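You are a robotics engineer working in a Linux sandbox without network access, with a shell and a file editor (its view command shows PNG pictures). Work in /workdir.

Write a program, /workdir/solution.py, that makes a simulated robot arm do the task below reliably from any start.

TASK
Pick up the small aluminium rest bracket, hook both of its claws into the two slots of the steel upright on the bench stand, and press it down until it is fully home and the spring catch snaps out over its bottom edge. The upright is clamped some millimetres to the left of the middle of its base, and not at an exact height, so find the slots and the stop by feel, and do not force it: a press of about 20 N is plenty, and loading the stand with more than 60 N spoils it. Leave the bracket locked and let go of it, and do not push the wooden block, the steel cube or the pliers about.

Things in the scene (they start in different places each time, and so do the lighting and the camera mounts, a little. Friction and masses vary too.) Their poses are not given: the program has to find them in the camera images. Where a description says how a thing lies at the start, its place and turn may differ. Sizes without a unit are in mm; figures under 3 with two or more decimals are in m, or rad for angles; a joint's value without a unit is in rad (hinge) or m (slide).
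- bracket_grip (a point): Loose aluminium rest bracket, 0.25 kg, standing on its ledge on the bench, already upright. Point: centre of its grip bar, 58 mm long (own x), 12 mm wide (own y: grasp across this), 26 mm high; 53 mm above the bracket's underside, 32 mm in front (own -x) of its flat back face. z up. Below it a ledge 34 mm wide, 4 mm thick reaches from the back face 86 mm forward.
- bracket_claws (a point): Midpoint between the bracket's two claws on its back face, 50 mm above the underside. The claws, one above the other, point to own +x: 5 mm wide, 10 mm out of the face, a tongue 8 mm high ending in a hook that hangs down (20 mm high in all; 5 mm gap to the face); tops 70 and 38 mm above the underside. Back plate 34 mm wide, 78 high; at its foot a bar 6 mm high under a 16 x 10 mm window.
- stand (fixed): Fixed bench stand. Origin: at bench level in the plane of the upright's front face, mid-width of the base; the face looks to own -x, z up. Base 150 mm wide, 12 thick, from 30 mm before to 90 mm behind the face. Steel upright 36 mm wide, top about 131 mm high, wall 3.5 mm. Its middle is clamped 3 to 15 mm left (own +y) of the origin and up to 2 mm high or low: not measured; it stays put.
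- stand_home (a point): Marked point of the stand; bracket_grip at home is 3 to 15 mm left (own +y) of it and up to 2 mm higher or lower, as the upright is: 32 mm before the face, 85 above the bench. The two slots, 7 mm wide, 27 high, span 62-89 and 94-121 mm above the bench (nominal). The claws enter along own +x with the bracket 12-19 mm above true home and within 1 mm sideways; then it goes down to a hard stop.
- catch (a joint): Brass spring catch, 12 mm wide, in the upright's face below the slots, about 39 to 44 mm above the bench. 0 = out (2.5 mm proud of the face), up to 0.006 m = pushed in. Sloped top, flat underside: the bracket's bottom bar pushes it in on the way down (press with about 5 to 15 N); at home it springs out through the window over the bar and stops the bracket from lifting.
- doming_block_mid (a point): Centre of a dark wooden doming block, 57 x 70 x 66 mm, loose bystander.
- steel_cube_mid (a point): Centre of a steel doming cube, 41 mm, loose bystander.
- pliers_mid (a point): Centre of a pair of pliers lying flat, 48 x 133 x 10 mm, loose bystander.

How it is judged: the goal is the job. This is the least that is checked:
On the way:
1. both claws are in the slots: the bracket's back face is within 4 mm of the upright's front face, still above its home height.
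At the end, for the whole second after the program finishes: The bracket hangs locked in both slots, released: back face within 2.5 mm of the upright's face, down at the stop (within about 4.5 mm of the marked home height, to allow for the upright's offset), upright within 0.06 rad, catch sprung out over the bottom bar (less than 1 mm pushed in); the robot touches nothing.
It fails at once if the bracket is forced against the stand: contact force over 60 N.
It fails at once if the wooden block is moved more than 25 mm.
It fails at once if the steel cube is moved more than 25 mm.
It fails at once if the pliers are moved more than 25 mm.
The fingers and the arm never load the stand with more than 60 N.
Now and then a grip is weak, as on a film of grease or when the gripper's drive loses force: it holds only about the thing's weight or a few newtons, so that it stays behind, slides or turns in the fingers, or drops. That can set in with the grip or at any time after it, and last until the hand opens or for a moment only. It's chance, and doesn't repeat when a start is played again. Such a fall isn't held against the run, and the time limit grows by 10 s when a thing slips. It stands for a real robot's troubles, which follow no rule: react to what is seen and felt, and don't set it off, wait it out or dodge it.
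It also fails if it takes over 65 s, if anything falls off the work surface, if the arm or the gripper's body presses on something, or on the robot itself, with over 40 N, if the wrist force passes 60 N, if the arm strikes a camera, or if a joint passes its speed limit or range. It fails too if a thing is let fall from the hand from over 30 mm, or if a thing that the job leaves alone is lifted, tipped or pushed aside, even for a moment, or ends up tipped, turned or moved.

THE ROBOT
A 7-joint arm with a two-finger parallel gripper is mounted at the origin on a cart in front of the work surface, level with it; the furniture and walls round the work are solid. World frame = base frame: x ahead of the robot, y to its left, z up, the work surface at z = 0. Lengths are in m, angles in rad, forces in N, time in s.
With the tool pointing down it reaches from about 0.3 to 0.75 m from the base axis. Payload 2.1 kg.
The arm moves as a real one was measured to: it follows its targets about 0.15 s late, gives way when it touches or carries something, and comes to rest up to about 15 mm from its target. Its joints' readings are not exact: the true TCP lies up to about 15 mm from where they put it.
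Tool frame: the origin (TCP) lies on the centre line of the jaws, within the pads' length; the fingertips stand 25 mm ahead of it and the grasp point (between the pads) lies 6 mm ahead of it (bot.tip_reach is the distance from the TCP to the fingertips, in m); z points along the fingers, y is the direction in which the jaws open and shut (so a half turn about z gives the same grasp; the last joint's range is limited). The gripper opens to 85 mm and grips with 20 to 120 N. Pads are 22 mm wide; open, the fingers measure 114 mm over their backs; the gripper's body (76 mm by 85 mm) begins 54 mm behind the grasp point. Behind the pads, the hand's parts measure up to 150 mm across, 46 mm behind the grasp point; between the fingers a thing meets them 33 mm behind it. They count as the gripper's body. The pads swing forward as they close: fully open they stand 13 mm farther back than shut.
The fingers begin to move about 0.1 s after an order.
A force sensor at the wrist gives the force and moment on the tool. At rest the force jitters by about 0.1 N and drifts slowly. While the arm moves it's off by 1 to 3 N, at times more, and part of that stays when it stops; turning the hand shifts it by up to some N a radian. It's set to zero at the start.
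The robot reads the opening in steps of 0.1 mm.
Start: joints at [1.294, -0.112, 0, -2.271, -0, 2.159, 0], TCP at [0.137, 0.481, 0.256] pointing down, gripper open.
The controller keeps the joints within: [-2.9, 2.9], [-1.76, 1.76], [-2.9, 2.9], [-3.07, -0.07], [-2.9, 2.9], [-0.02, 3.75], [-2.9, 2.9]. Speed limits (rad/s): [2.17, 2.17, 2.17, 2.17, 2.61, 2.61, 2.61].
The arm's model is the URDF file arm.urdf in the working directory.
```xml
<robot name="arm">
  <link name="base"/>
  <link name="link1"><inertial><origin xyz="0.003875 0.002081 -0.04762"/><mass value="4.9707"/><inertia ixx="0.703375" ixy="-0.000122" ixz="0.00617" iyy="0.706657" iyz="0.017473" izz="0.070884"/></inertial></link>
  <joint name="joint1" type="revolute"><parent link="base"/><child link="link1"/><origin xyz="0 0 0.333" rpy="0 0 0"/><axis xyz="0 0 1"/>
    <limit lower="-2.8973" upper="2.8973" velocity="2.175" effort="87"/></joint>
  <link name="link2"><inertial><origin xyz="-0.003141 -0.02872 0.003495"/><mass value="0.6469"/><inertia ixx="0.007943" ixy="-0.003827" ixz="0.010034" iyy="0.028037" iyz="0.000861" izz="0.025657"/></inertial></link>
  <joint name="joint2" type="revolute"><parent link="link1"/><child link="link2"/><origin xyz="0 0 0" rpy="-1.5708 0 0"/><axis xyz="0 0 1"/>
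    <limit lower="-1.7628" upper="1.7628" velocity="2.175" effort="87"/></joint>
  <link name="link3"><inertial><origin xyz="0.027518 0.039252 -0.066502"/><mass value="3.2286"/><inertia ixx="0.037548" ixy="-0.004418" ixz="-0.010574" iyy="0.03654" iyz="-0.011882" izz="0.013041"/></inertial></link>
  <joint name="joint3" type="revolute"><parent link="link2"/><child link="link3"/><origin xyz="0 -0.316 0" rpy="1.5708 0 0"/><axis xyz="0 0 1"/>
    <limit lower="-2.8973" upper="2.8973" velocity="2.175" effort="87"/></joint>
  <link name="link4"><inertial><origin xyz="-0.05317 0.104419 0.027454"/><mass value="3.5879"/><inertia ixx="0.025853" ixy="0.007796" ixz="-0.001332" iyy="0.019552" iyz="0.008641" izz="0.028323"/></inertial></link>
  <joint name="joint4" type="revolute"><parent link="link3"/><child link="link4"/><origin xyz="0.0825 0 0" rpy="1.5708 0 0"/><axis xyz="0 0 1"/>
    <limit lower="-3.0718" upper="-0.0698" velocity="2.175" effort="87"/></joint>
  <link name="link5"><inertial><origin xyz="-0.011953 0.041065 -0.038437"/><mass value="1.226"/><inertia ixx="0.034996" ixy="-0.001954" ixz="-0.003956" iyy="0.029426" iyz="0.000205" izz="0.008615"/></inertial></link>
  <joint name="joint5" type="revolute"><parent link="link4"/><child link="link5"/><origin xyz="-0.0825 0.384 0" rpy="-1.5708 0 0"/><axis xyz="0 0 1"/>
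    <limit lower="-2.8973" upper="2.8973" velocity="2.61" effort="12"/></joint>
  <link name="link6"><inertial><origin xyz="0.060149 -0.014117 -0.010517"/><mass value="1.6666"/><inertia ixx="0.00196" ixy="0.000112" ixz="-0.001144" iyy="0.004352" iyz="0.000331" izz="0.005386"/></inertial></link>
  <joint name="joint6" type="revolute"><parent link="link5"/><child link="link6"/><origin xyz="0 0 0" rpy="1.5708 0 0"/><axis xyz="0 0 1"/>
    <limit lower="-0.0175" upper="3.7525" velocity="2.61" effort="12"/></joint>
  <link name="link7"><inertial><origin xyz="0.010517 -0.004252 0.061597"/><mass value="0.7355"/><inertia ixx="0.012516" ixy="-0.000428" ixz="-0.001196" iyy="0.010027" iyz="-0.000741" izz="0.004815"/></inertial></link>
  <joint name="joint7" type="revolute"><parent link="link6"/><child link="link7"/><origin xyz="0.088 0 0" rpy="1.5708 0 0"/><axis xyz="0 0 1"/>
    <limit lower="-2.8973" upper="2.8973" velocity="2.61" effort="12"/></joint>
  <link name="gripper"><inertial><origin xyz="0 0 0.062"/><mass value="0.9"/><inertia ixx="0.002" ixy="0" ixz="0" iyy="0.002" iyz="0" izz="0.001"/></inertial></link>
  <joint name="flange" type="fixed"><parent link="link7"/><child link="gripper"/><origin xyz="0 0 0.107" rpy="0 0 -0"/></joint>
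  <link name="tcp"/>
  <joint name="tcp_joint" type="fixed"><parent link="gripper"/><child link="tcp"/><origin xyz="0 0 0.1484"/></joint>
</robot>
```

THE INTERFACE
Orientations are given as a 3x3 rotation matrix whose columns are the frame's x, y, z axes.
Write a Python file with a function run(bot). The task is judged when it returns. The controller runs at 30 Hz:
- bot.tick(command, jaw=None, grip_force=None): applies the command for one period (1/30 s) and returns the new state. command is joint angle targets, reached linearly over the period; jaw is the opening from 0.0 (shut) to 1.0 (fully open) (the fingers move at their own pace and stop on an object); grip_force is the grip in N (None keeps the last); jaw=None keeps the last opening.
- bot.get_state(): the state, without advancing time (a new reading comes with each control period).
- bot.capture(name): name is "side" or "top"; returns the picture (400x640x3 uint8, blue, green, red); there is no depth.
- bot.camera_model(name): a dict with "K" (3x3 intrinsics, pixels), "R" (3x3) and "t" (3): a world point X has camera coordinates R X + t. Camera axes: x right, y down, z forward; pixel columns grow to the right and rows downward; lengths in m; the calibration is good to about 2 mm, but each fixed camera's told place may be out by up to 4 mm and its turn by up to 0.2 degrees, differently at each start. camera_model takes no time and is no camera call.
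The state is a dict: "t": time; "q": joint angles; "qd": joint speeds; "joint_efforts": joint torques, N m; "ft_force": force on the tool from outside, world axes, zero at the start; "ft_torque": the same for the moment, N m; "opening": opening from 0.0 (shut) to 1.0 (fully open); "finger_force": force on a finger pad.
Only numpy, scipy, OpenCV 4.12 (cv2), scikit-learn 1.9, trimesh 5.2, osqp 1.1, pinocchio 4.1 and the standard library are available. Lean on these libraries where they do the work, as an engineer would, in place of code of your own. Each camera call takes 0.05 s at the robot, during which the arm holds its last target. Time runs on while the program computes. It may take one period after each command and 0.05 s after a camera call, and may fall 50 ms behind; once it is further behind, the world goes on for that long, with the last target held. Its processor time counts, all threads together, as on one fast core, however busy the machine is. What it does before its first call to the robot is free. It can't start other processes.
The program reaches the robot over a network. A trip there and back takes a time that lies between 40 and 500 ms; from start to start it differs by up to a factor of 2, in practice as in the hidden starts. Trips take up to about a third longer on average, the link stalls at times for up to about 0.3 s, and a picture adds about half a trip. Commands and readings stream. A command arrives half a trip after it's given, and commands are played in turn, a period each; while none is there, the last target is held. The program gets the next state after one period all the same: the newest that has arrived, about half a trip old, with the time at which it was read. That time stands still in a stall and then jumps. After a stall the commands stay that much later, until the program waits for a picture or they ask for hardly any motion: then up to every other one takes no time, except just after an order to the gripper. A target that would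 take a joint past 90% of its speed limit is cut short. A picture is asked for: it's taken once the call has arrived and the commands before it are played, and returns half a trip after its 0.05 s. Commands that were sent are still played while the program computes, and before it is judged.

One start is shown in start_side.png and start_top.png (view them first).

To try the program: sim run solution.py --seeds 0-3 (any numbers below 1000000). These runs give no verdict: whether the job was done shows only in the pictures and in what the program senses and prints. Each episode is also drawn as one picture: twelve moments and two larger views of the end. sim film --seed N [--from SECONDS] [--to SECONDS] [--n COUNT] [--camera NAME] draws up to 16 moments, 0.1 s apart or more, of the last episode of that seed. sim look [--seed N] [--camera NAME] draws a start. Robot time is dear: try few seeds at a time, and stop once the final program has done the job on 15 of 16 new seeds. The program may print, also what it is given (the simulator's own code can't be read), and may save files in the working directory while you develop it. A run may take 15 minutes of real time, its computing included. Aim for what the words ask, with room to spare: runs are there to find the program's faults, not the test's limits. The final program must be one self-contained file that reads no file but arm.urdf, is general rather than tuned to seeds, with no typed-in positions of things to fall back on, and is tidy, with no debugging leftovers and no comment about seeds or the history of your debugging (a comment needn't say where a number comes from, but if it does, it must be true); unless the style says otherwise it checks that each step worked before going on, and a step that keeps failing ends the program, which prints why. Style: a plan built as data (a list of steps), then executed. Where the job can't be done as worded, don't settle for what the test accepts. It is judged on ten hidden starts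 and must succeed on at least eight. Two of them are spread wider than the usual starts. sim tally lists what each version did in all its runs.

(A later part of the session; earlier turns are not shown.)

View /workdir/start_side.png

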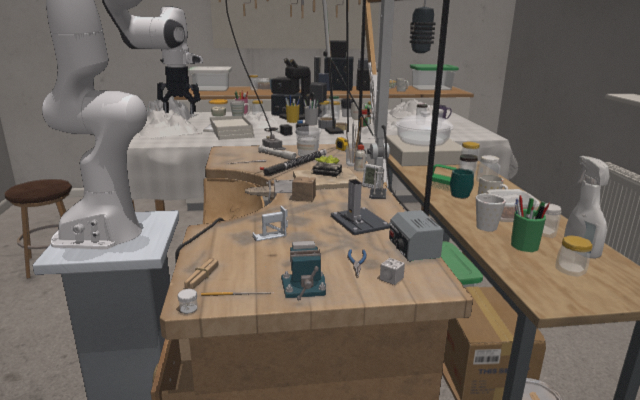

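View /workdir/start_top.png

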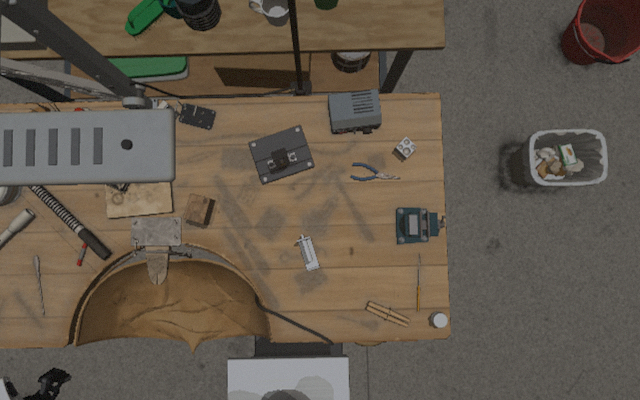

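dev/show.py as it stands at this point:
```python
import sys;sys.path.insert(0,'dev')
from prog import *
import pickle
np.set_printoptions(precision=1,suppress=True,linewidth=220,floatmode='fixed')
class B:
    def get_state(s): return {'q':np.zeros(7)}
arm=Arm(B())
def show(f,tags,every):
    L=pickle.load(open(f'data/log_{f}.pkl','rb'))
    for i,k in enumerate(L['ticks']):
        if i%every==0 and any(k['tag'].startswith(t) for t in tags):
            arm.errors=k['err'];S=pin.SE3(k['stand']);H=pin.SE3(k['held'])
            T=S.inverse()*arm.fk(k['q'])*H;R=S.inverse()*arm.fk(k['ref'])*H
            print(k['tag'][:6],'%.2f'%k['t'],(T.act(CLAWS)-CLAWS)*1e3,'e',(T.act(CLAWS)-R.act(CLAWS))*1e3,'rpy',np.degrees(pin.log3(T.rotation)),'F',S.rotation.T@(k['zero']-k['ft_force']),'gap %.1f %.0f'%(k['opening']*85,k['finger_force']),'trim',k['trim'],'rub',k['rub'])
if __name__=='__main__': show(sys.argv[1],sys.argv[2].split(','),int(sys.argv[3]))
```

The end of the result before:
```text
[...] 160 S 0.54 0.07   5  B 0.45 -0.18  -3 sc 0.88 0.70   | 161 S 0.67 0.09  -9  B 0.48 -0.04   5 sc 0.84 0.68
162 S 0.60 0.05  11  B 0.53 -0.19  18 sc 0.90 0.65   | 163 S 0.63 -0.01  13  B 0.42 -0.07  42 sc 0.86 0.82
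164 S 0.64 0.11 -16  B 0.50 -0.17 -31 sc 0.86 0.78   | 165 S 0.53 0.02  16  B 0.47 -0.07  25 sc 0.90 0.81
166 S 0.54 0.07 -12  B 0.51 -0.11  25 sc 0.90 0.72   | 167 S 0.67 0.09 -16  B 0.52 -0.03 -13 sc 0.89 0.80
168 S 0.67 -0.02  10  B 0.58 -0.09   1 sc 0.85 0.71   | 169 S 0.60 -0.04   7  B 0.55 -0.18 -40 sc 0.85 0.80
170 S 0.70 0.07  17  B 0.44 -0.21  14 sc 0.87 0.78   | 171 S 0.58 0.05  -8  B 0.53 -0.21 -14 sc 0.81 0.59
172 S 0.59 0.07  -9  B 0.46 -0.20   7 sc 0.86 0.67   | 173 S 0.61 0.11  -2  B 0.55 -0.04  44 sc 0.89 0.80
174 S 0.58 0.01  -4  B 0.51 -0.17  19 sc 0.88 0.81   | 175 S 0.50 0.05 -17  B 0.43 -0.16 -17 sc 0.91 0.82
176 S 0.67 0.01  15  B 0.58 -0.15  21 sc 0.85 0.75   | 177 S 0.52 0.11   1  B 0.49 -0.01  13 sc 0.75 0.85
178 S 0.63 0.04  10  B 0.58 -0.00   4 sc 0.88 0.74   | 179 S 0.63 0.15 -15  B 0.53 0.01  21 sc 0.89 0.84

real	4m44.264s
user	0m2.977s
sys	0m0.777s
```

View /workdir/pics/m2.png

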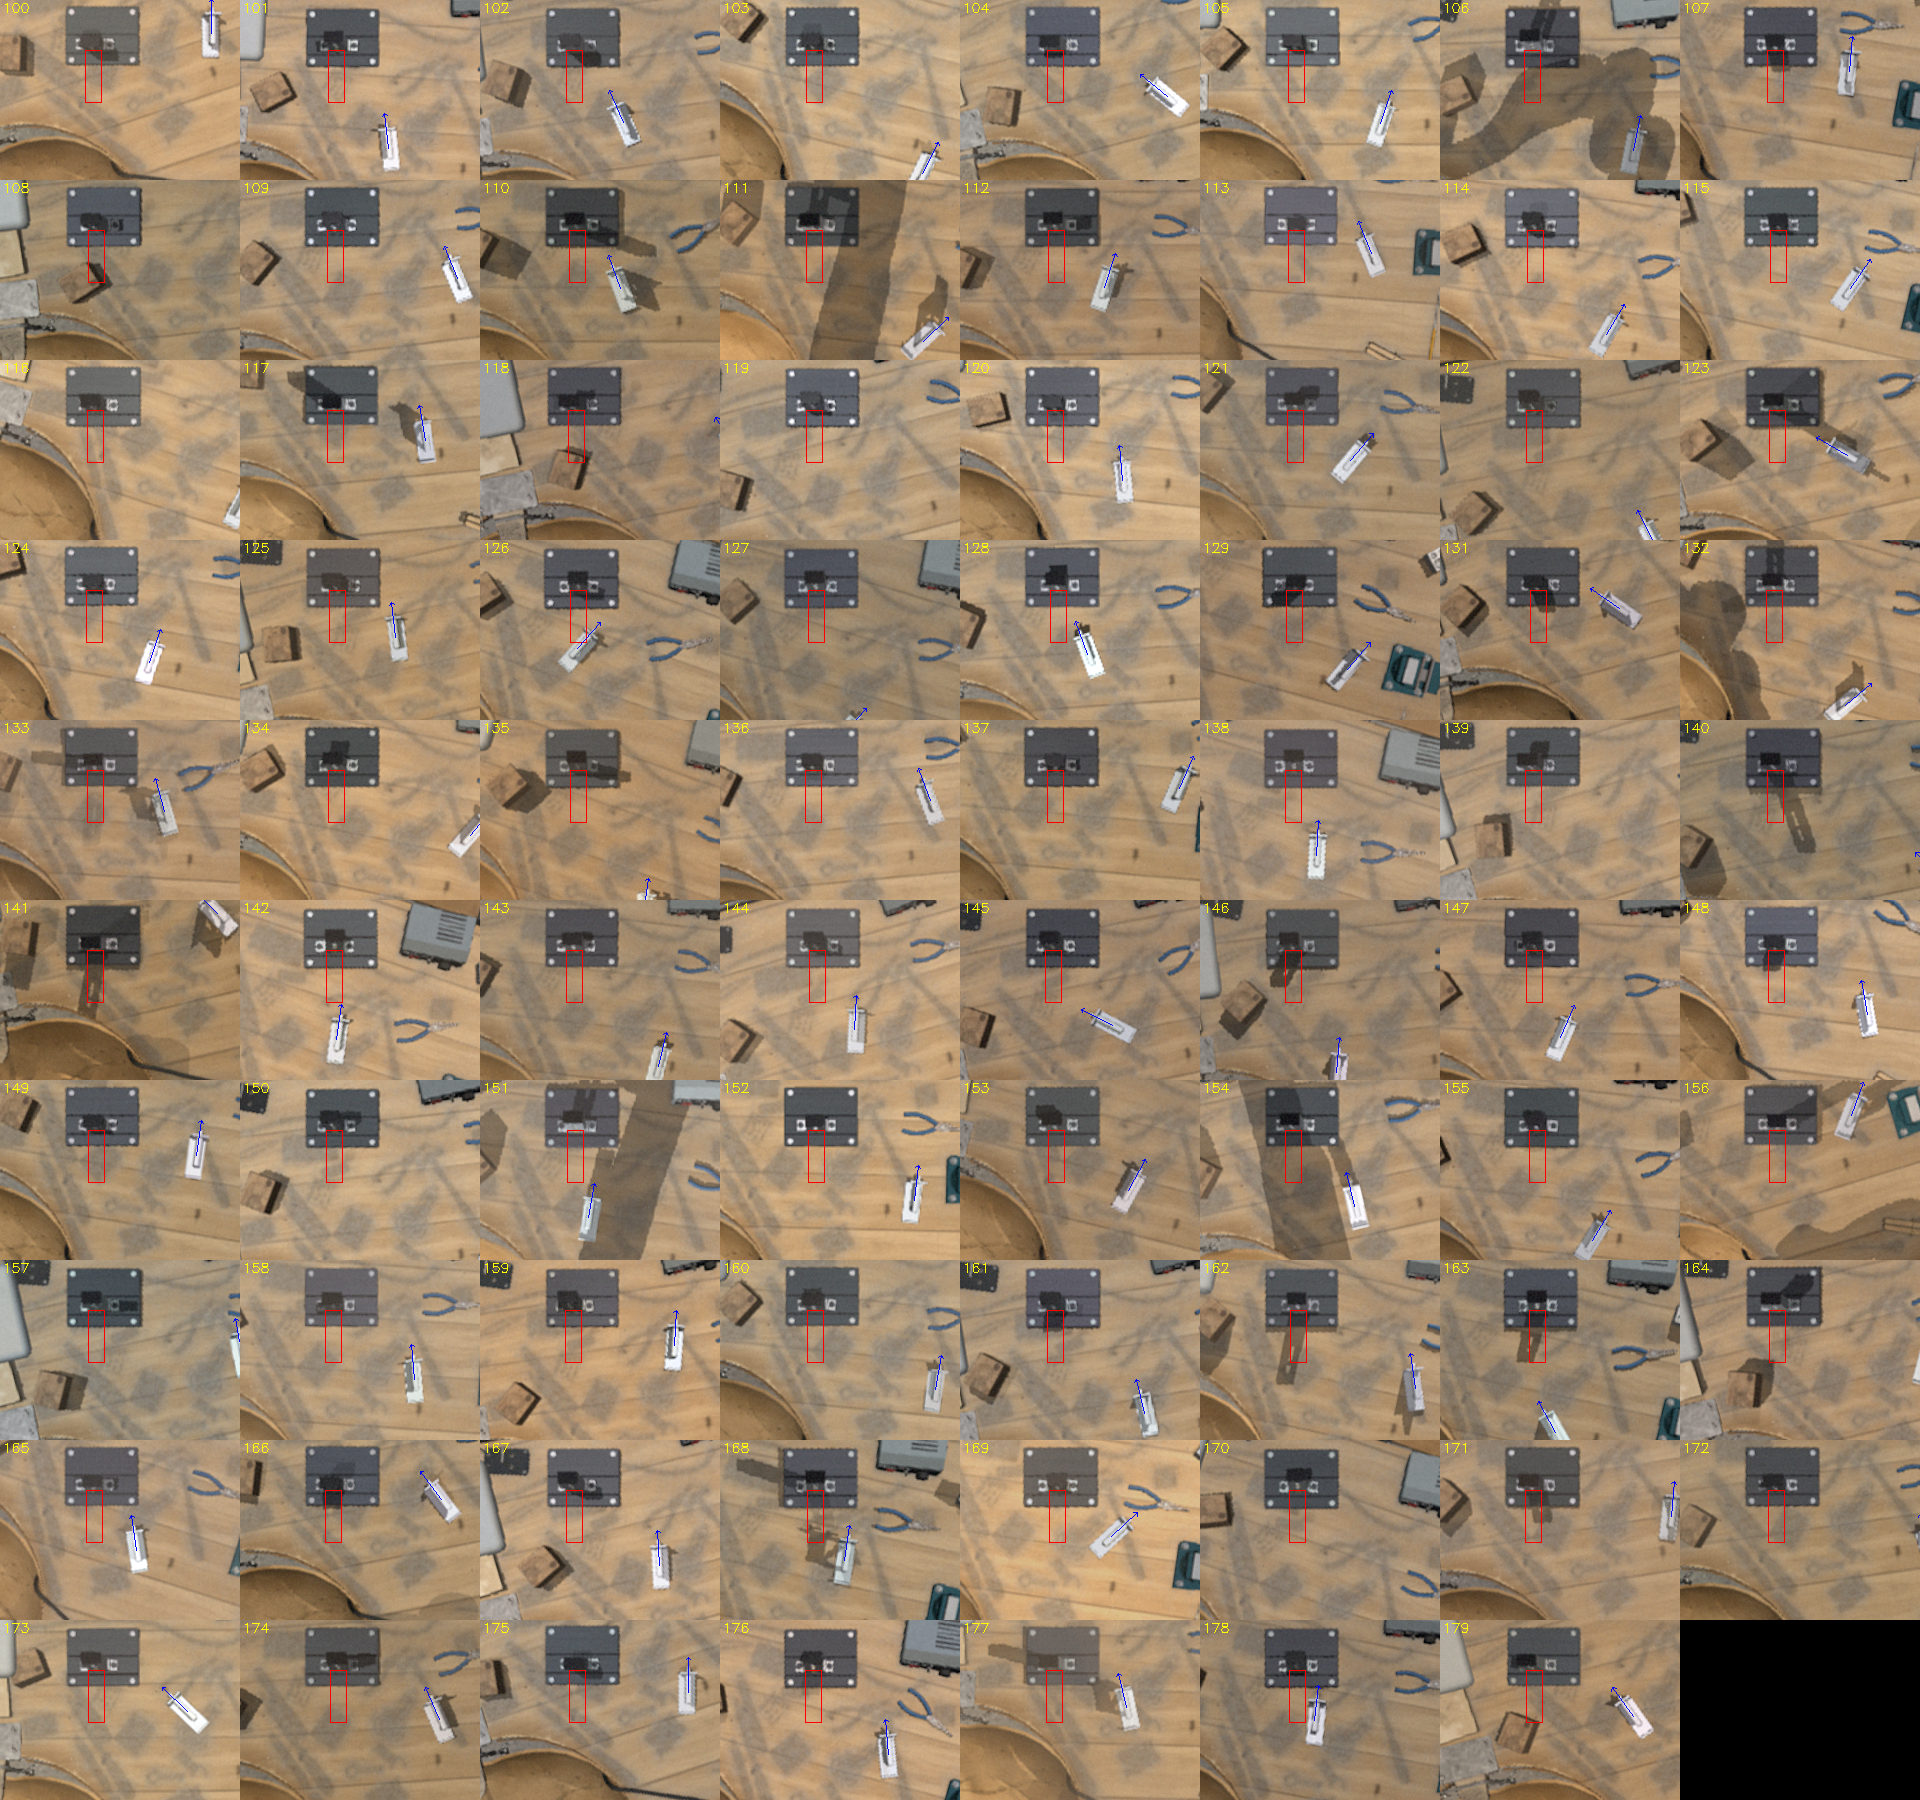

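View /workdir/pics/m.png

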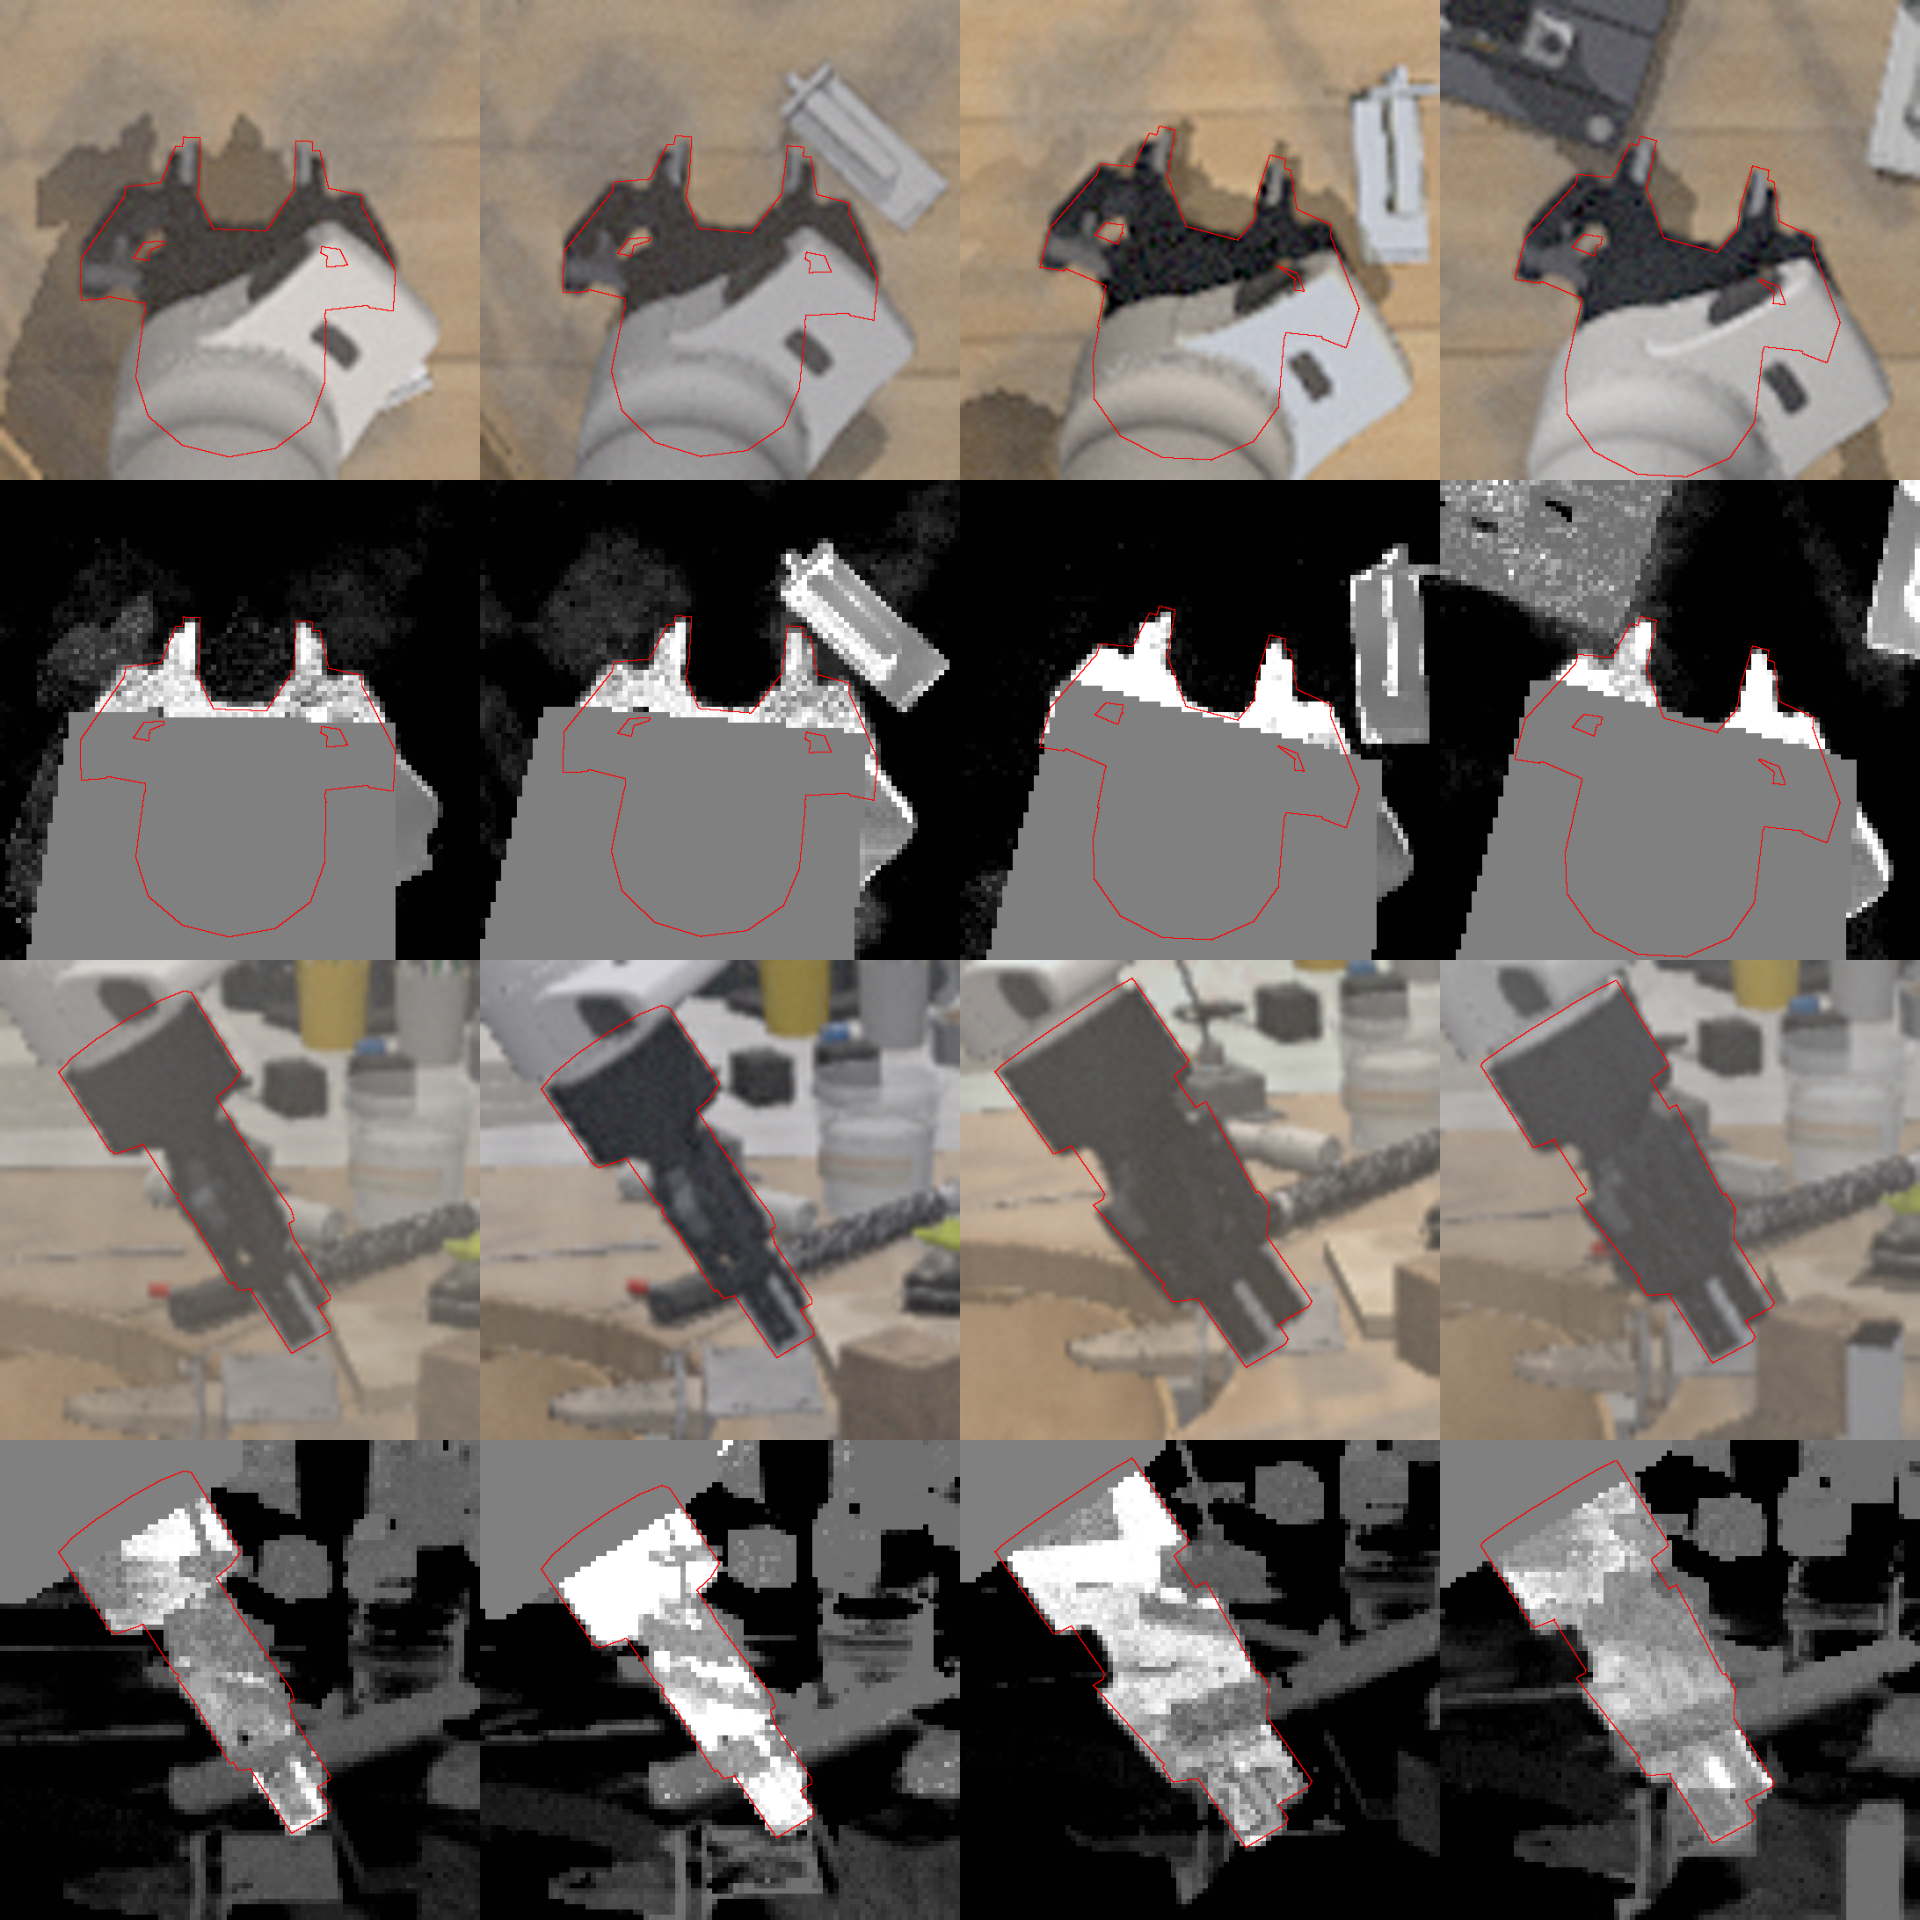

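```bash
cd /workdir; cat > dev/t2.py <<'E'
import sys;sys.path.insert(0,'dev')
from show import *
d=pickle.load(open(f'data/cap_2.pkl','rb'));top=Camera(d['cam']['top']);out=[]
for k in(130,106,108,118,179,141,164,123):
    it=np.float32(cv2.imread(f'looks/top_{k}.png'));a=it[110:310,190:410];b=cv2.GaussianBlur(a,(0,0),.8)
    r=np.log(b[...,2]+5)-np.log(b[...,1]+5);r2=r-.45*(np.log(b[...,2]+5)-np.log(b[...,0]+5))
    z=lambda x:cv2.resize(np.uint8(np.clip(x,0,255)),(480,436),interpolation=cv2.INTER_CUBIC)
    out.append(np.vstack([z(a*1.4),z(np.dstack([100+(r2-np.median(r2))*2000]*3))]))
cv2.imwrite('pics/m.png',np.vstack([np.hstack(out[:4]),np.hstack(out[4:])]))
L=pickle.load(open('data/log_66307.pkl','rb'));top=Camera(L['cam']['top']);print([(p[0],p[2],p[3]) for p in L['pics']])
im=np.float32(L['pics'][5][1]);B=locate_standing_bracket(top,im,BenchMap(top,im))
k=[k for k in L['ticks'] if k['tag']=='put down'][-1];arm.errors=k['err'];E=arm.fk(k['q'])*pin.SE3(k['held']);D=E.inverse()*B;print((D.act(BAR)-BAR)*1e3,np.degrees(yaw_of(D)))
cv2.imwrite('pics/m2.png',np.hstack([L['pics'][5][1],L['pics'][6][1]]))
E
python3 dev/t2.py; python3 dev/show.py 66307 carry,put 3 | cut -c1-130
```

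View /workdir/pics/m.png

View /workdir/pics/m2.png

```text
[('top', 0, 'survey'), ('side', 0, 'survey'), ('top', 74, 'sight hand'), ('side', 74, 'sight hand'), ('side', 239, 'put down'), ('top', 384, 'look again'), ('side', 384, 'look again'), ('top', 439, 'look again'), ('side', 439, 'look again'), ('top', 494, 'look again'), ('side', 494, 'look again')]
[-16.4   3.0  -8.5] 0.5777185160618448
carry 8.09 [-149.6 -122.3   20.1] e [0.1 0.0 0.1] rpy [-0.0 -0.1 35.9] F [-0.1 -0.1  2.4] gap 10.5 98 trim [-0.3  0.0  0.1 -0.2 -0
carry 8.19 [-149.6 -122.3   20.1] e [0.1 0.0 0.1] rpy [-0.0 -0.1 35.9] F [ 0.1 -0.0  2.4] gap 10.5 98 trim [-0.3  0.0  0.1 -0.2 -0
carry 8.29 [-149.6 -122.3   20.1] e [ 0.1 -0.3  0.1] rpy [-0.0 -0.1 35.9] F [-0.0 -0.0  2.4] gap 10.5 98 trim [-0.3  0.0  0.1 -0.2
carry 8.39 [-149.7 -122.1   20.0] e [ 0.0 -1.3  0.0] rpy [-0.0 -0.1 35.8] F [0.2 0.1 2.4] gap 10.5 98 trim [-0.2  0.0  0.1 -0.2 -0
carry 8.49 [-149.5 -120.6   20.1] e [-0.2 -2.3  0.1] rpy [-0.0 -0.1 35.2] F [-0.4  0.5  2.4] gap 10.5 98 trim [-0.2  0.0  0.1 -0.2
carry 8.59 [-148.8 -117.1   20.3] e [-1.6 -2.9  0.3] rpy [-0.0 -0.1 34.2] F [0.8 0.7 1.7] gap 10.5 98 trim [-0.2  0.0  0.2 -0.2 -0
put do 8.82 [-126.0 -102.7   22.1] e [13.4  5.7  2.1] rpy [-0.0 -0.3 30.3] F [-0.8 -1.4  2.4] gap 10.0 102 trim [-0.4  0.1  0.1 -0
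put do 8.93 [-117.4 -100.7   17.9] e [29.8 16.1 -0.3] rpy [ 0.0  0.1 29.6] F [-5.0 -4.0  1.6] gap 10.0 103 trim [-0.8  0.1 -0.3 -0
put do 9.03 [-131.6 -111.0    9.1] e [15.6  5.7 -5.6] rpy [ 0.1  1.0 30.1] F [ 0.7 -0.4  2.6] gap 10.0 103 trim [-1.0  0.1 -0.5 -0
put do 9.12 [-142.8 -120.8    7.8] e [-5.2 -5.5  1.0] rpy [ 0.1  0.6 30.6] F [0.1 1.3 2.6] gap 10.0 103 trim [-0.9  0.0 -0.5 -0.7 
put do 9.22 [-148.7 -122.9    8.5] e [-11.0  -7.6   1.7] rpy [ 0.1  0.6 30.8] F [3.1 0.4 2.3] gap 11.5 31 trim [-0.5  0.1 -0.2 -0.
put do 9.32 [-144.4 -120.0   10.0] e [-6.8 -4.7  3.2] rpy [ 0.1  0.7 30.7] F [0.0 0.8 0.6] gap 25.8 0 trim [-0.1  0.2  0.1  0.5 -0
put do 9.43 [-139.5 -116.4   10.4] e [-1.8 -1.1  3.6] rpy [ 0.2  0.9 30.7] F [-0.3  0.5 -0.5] gap 40.7 0 trim [ 0.1  0.4  0.3  0.7
put do 9.53 [-137.4 -114.7    8.8] e [0.3 0.6 2.0] rpy [ 0.2  1.2 30.6] F [-0.1 -0.3 -0.1] gap 44.0 0 trim [ 0.1  0.6  0.3  0.7 -0
```

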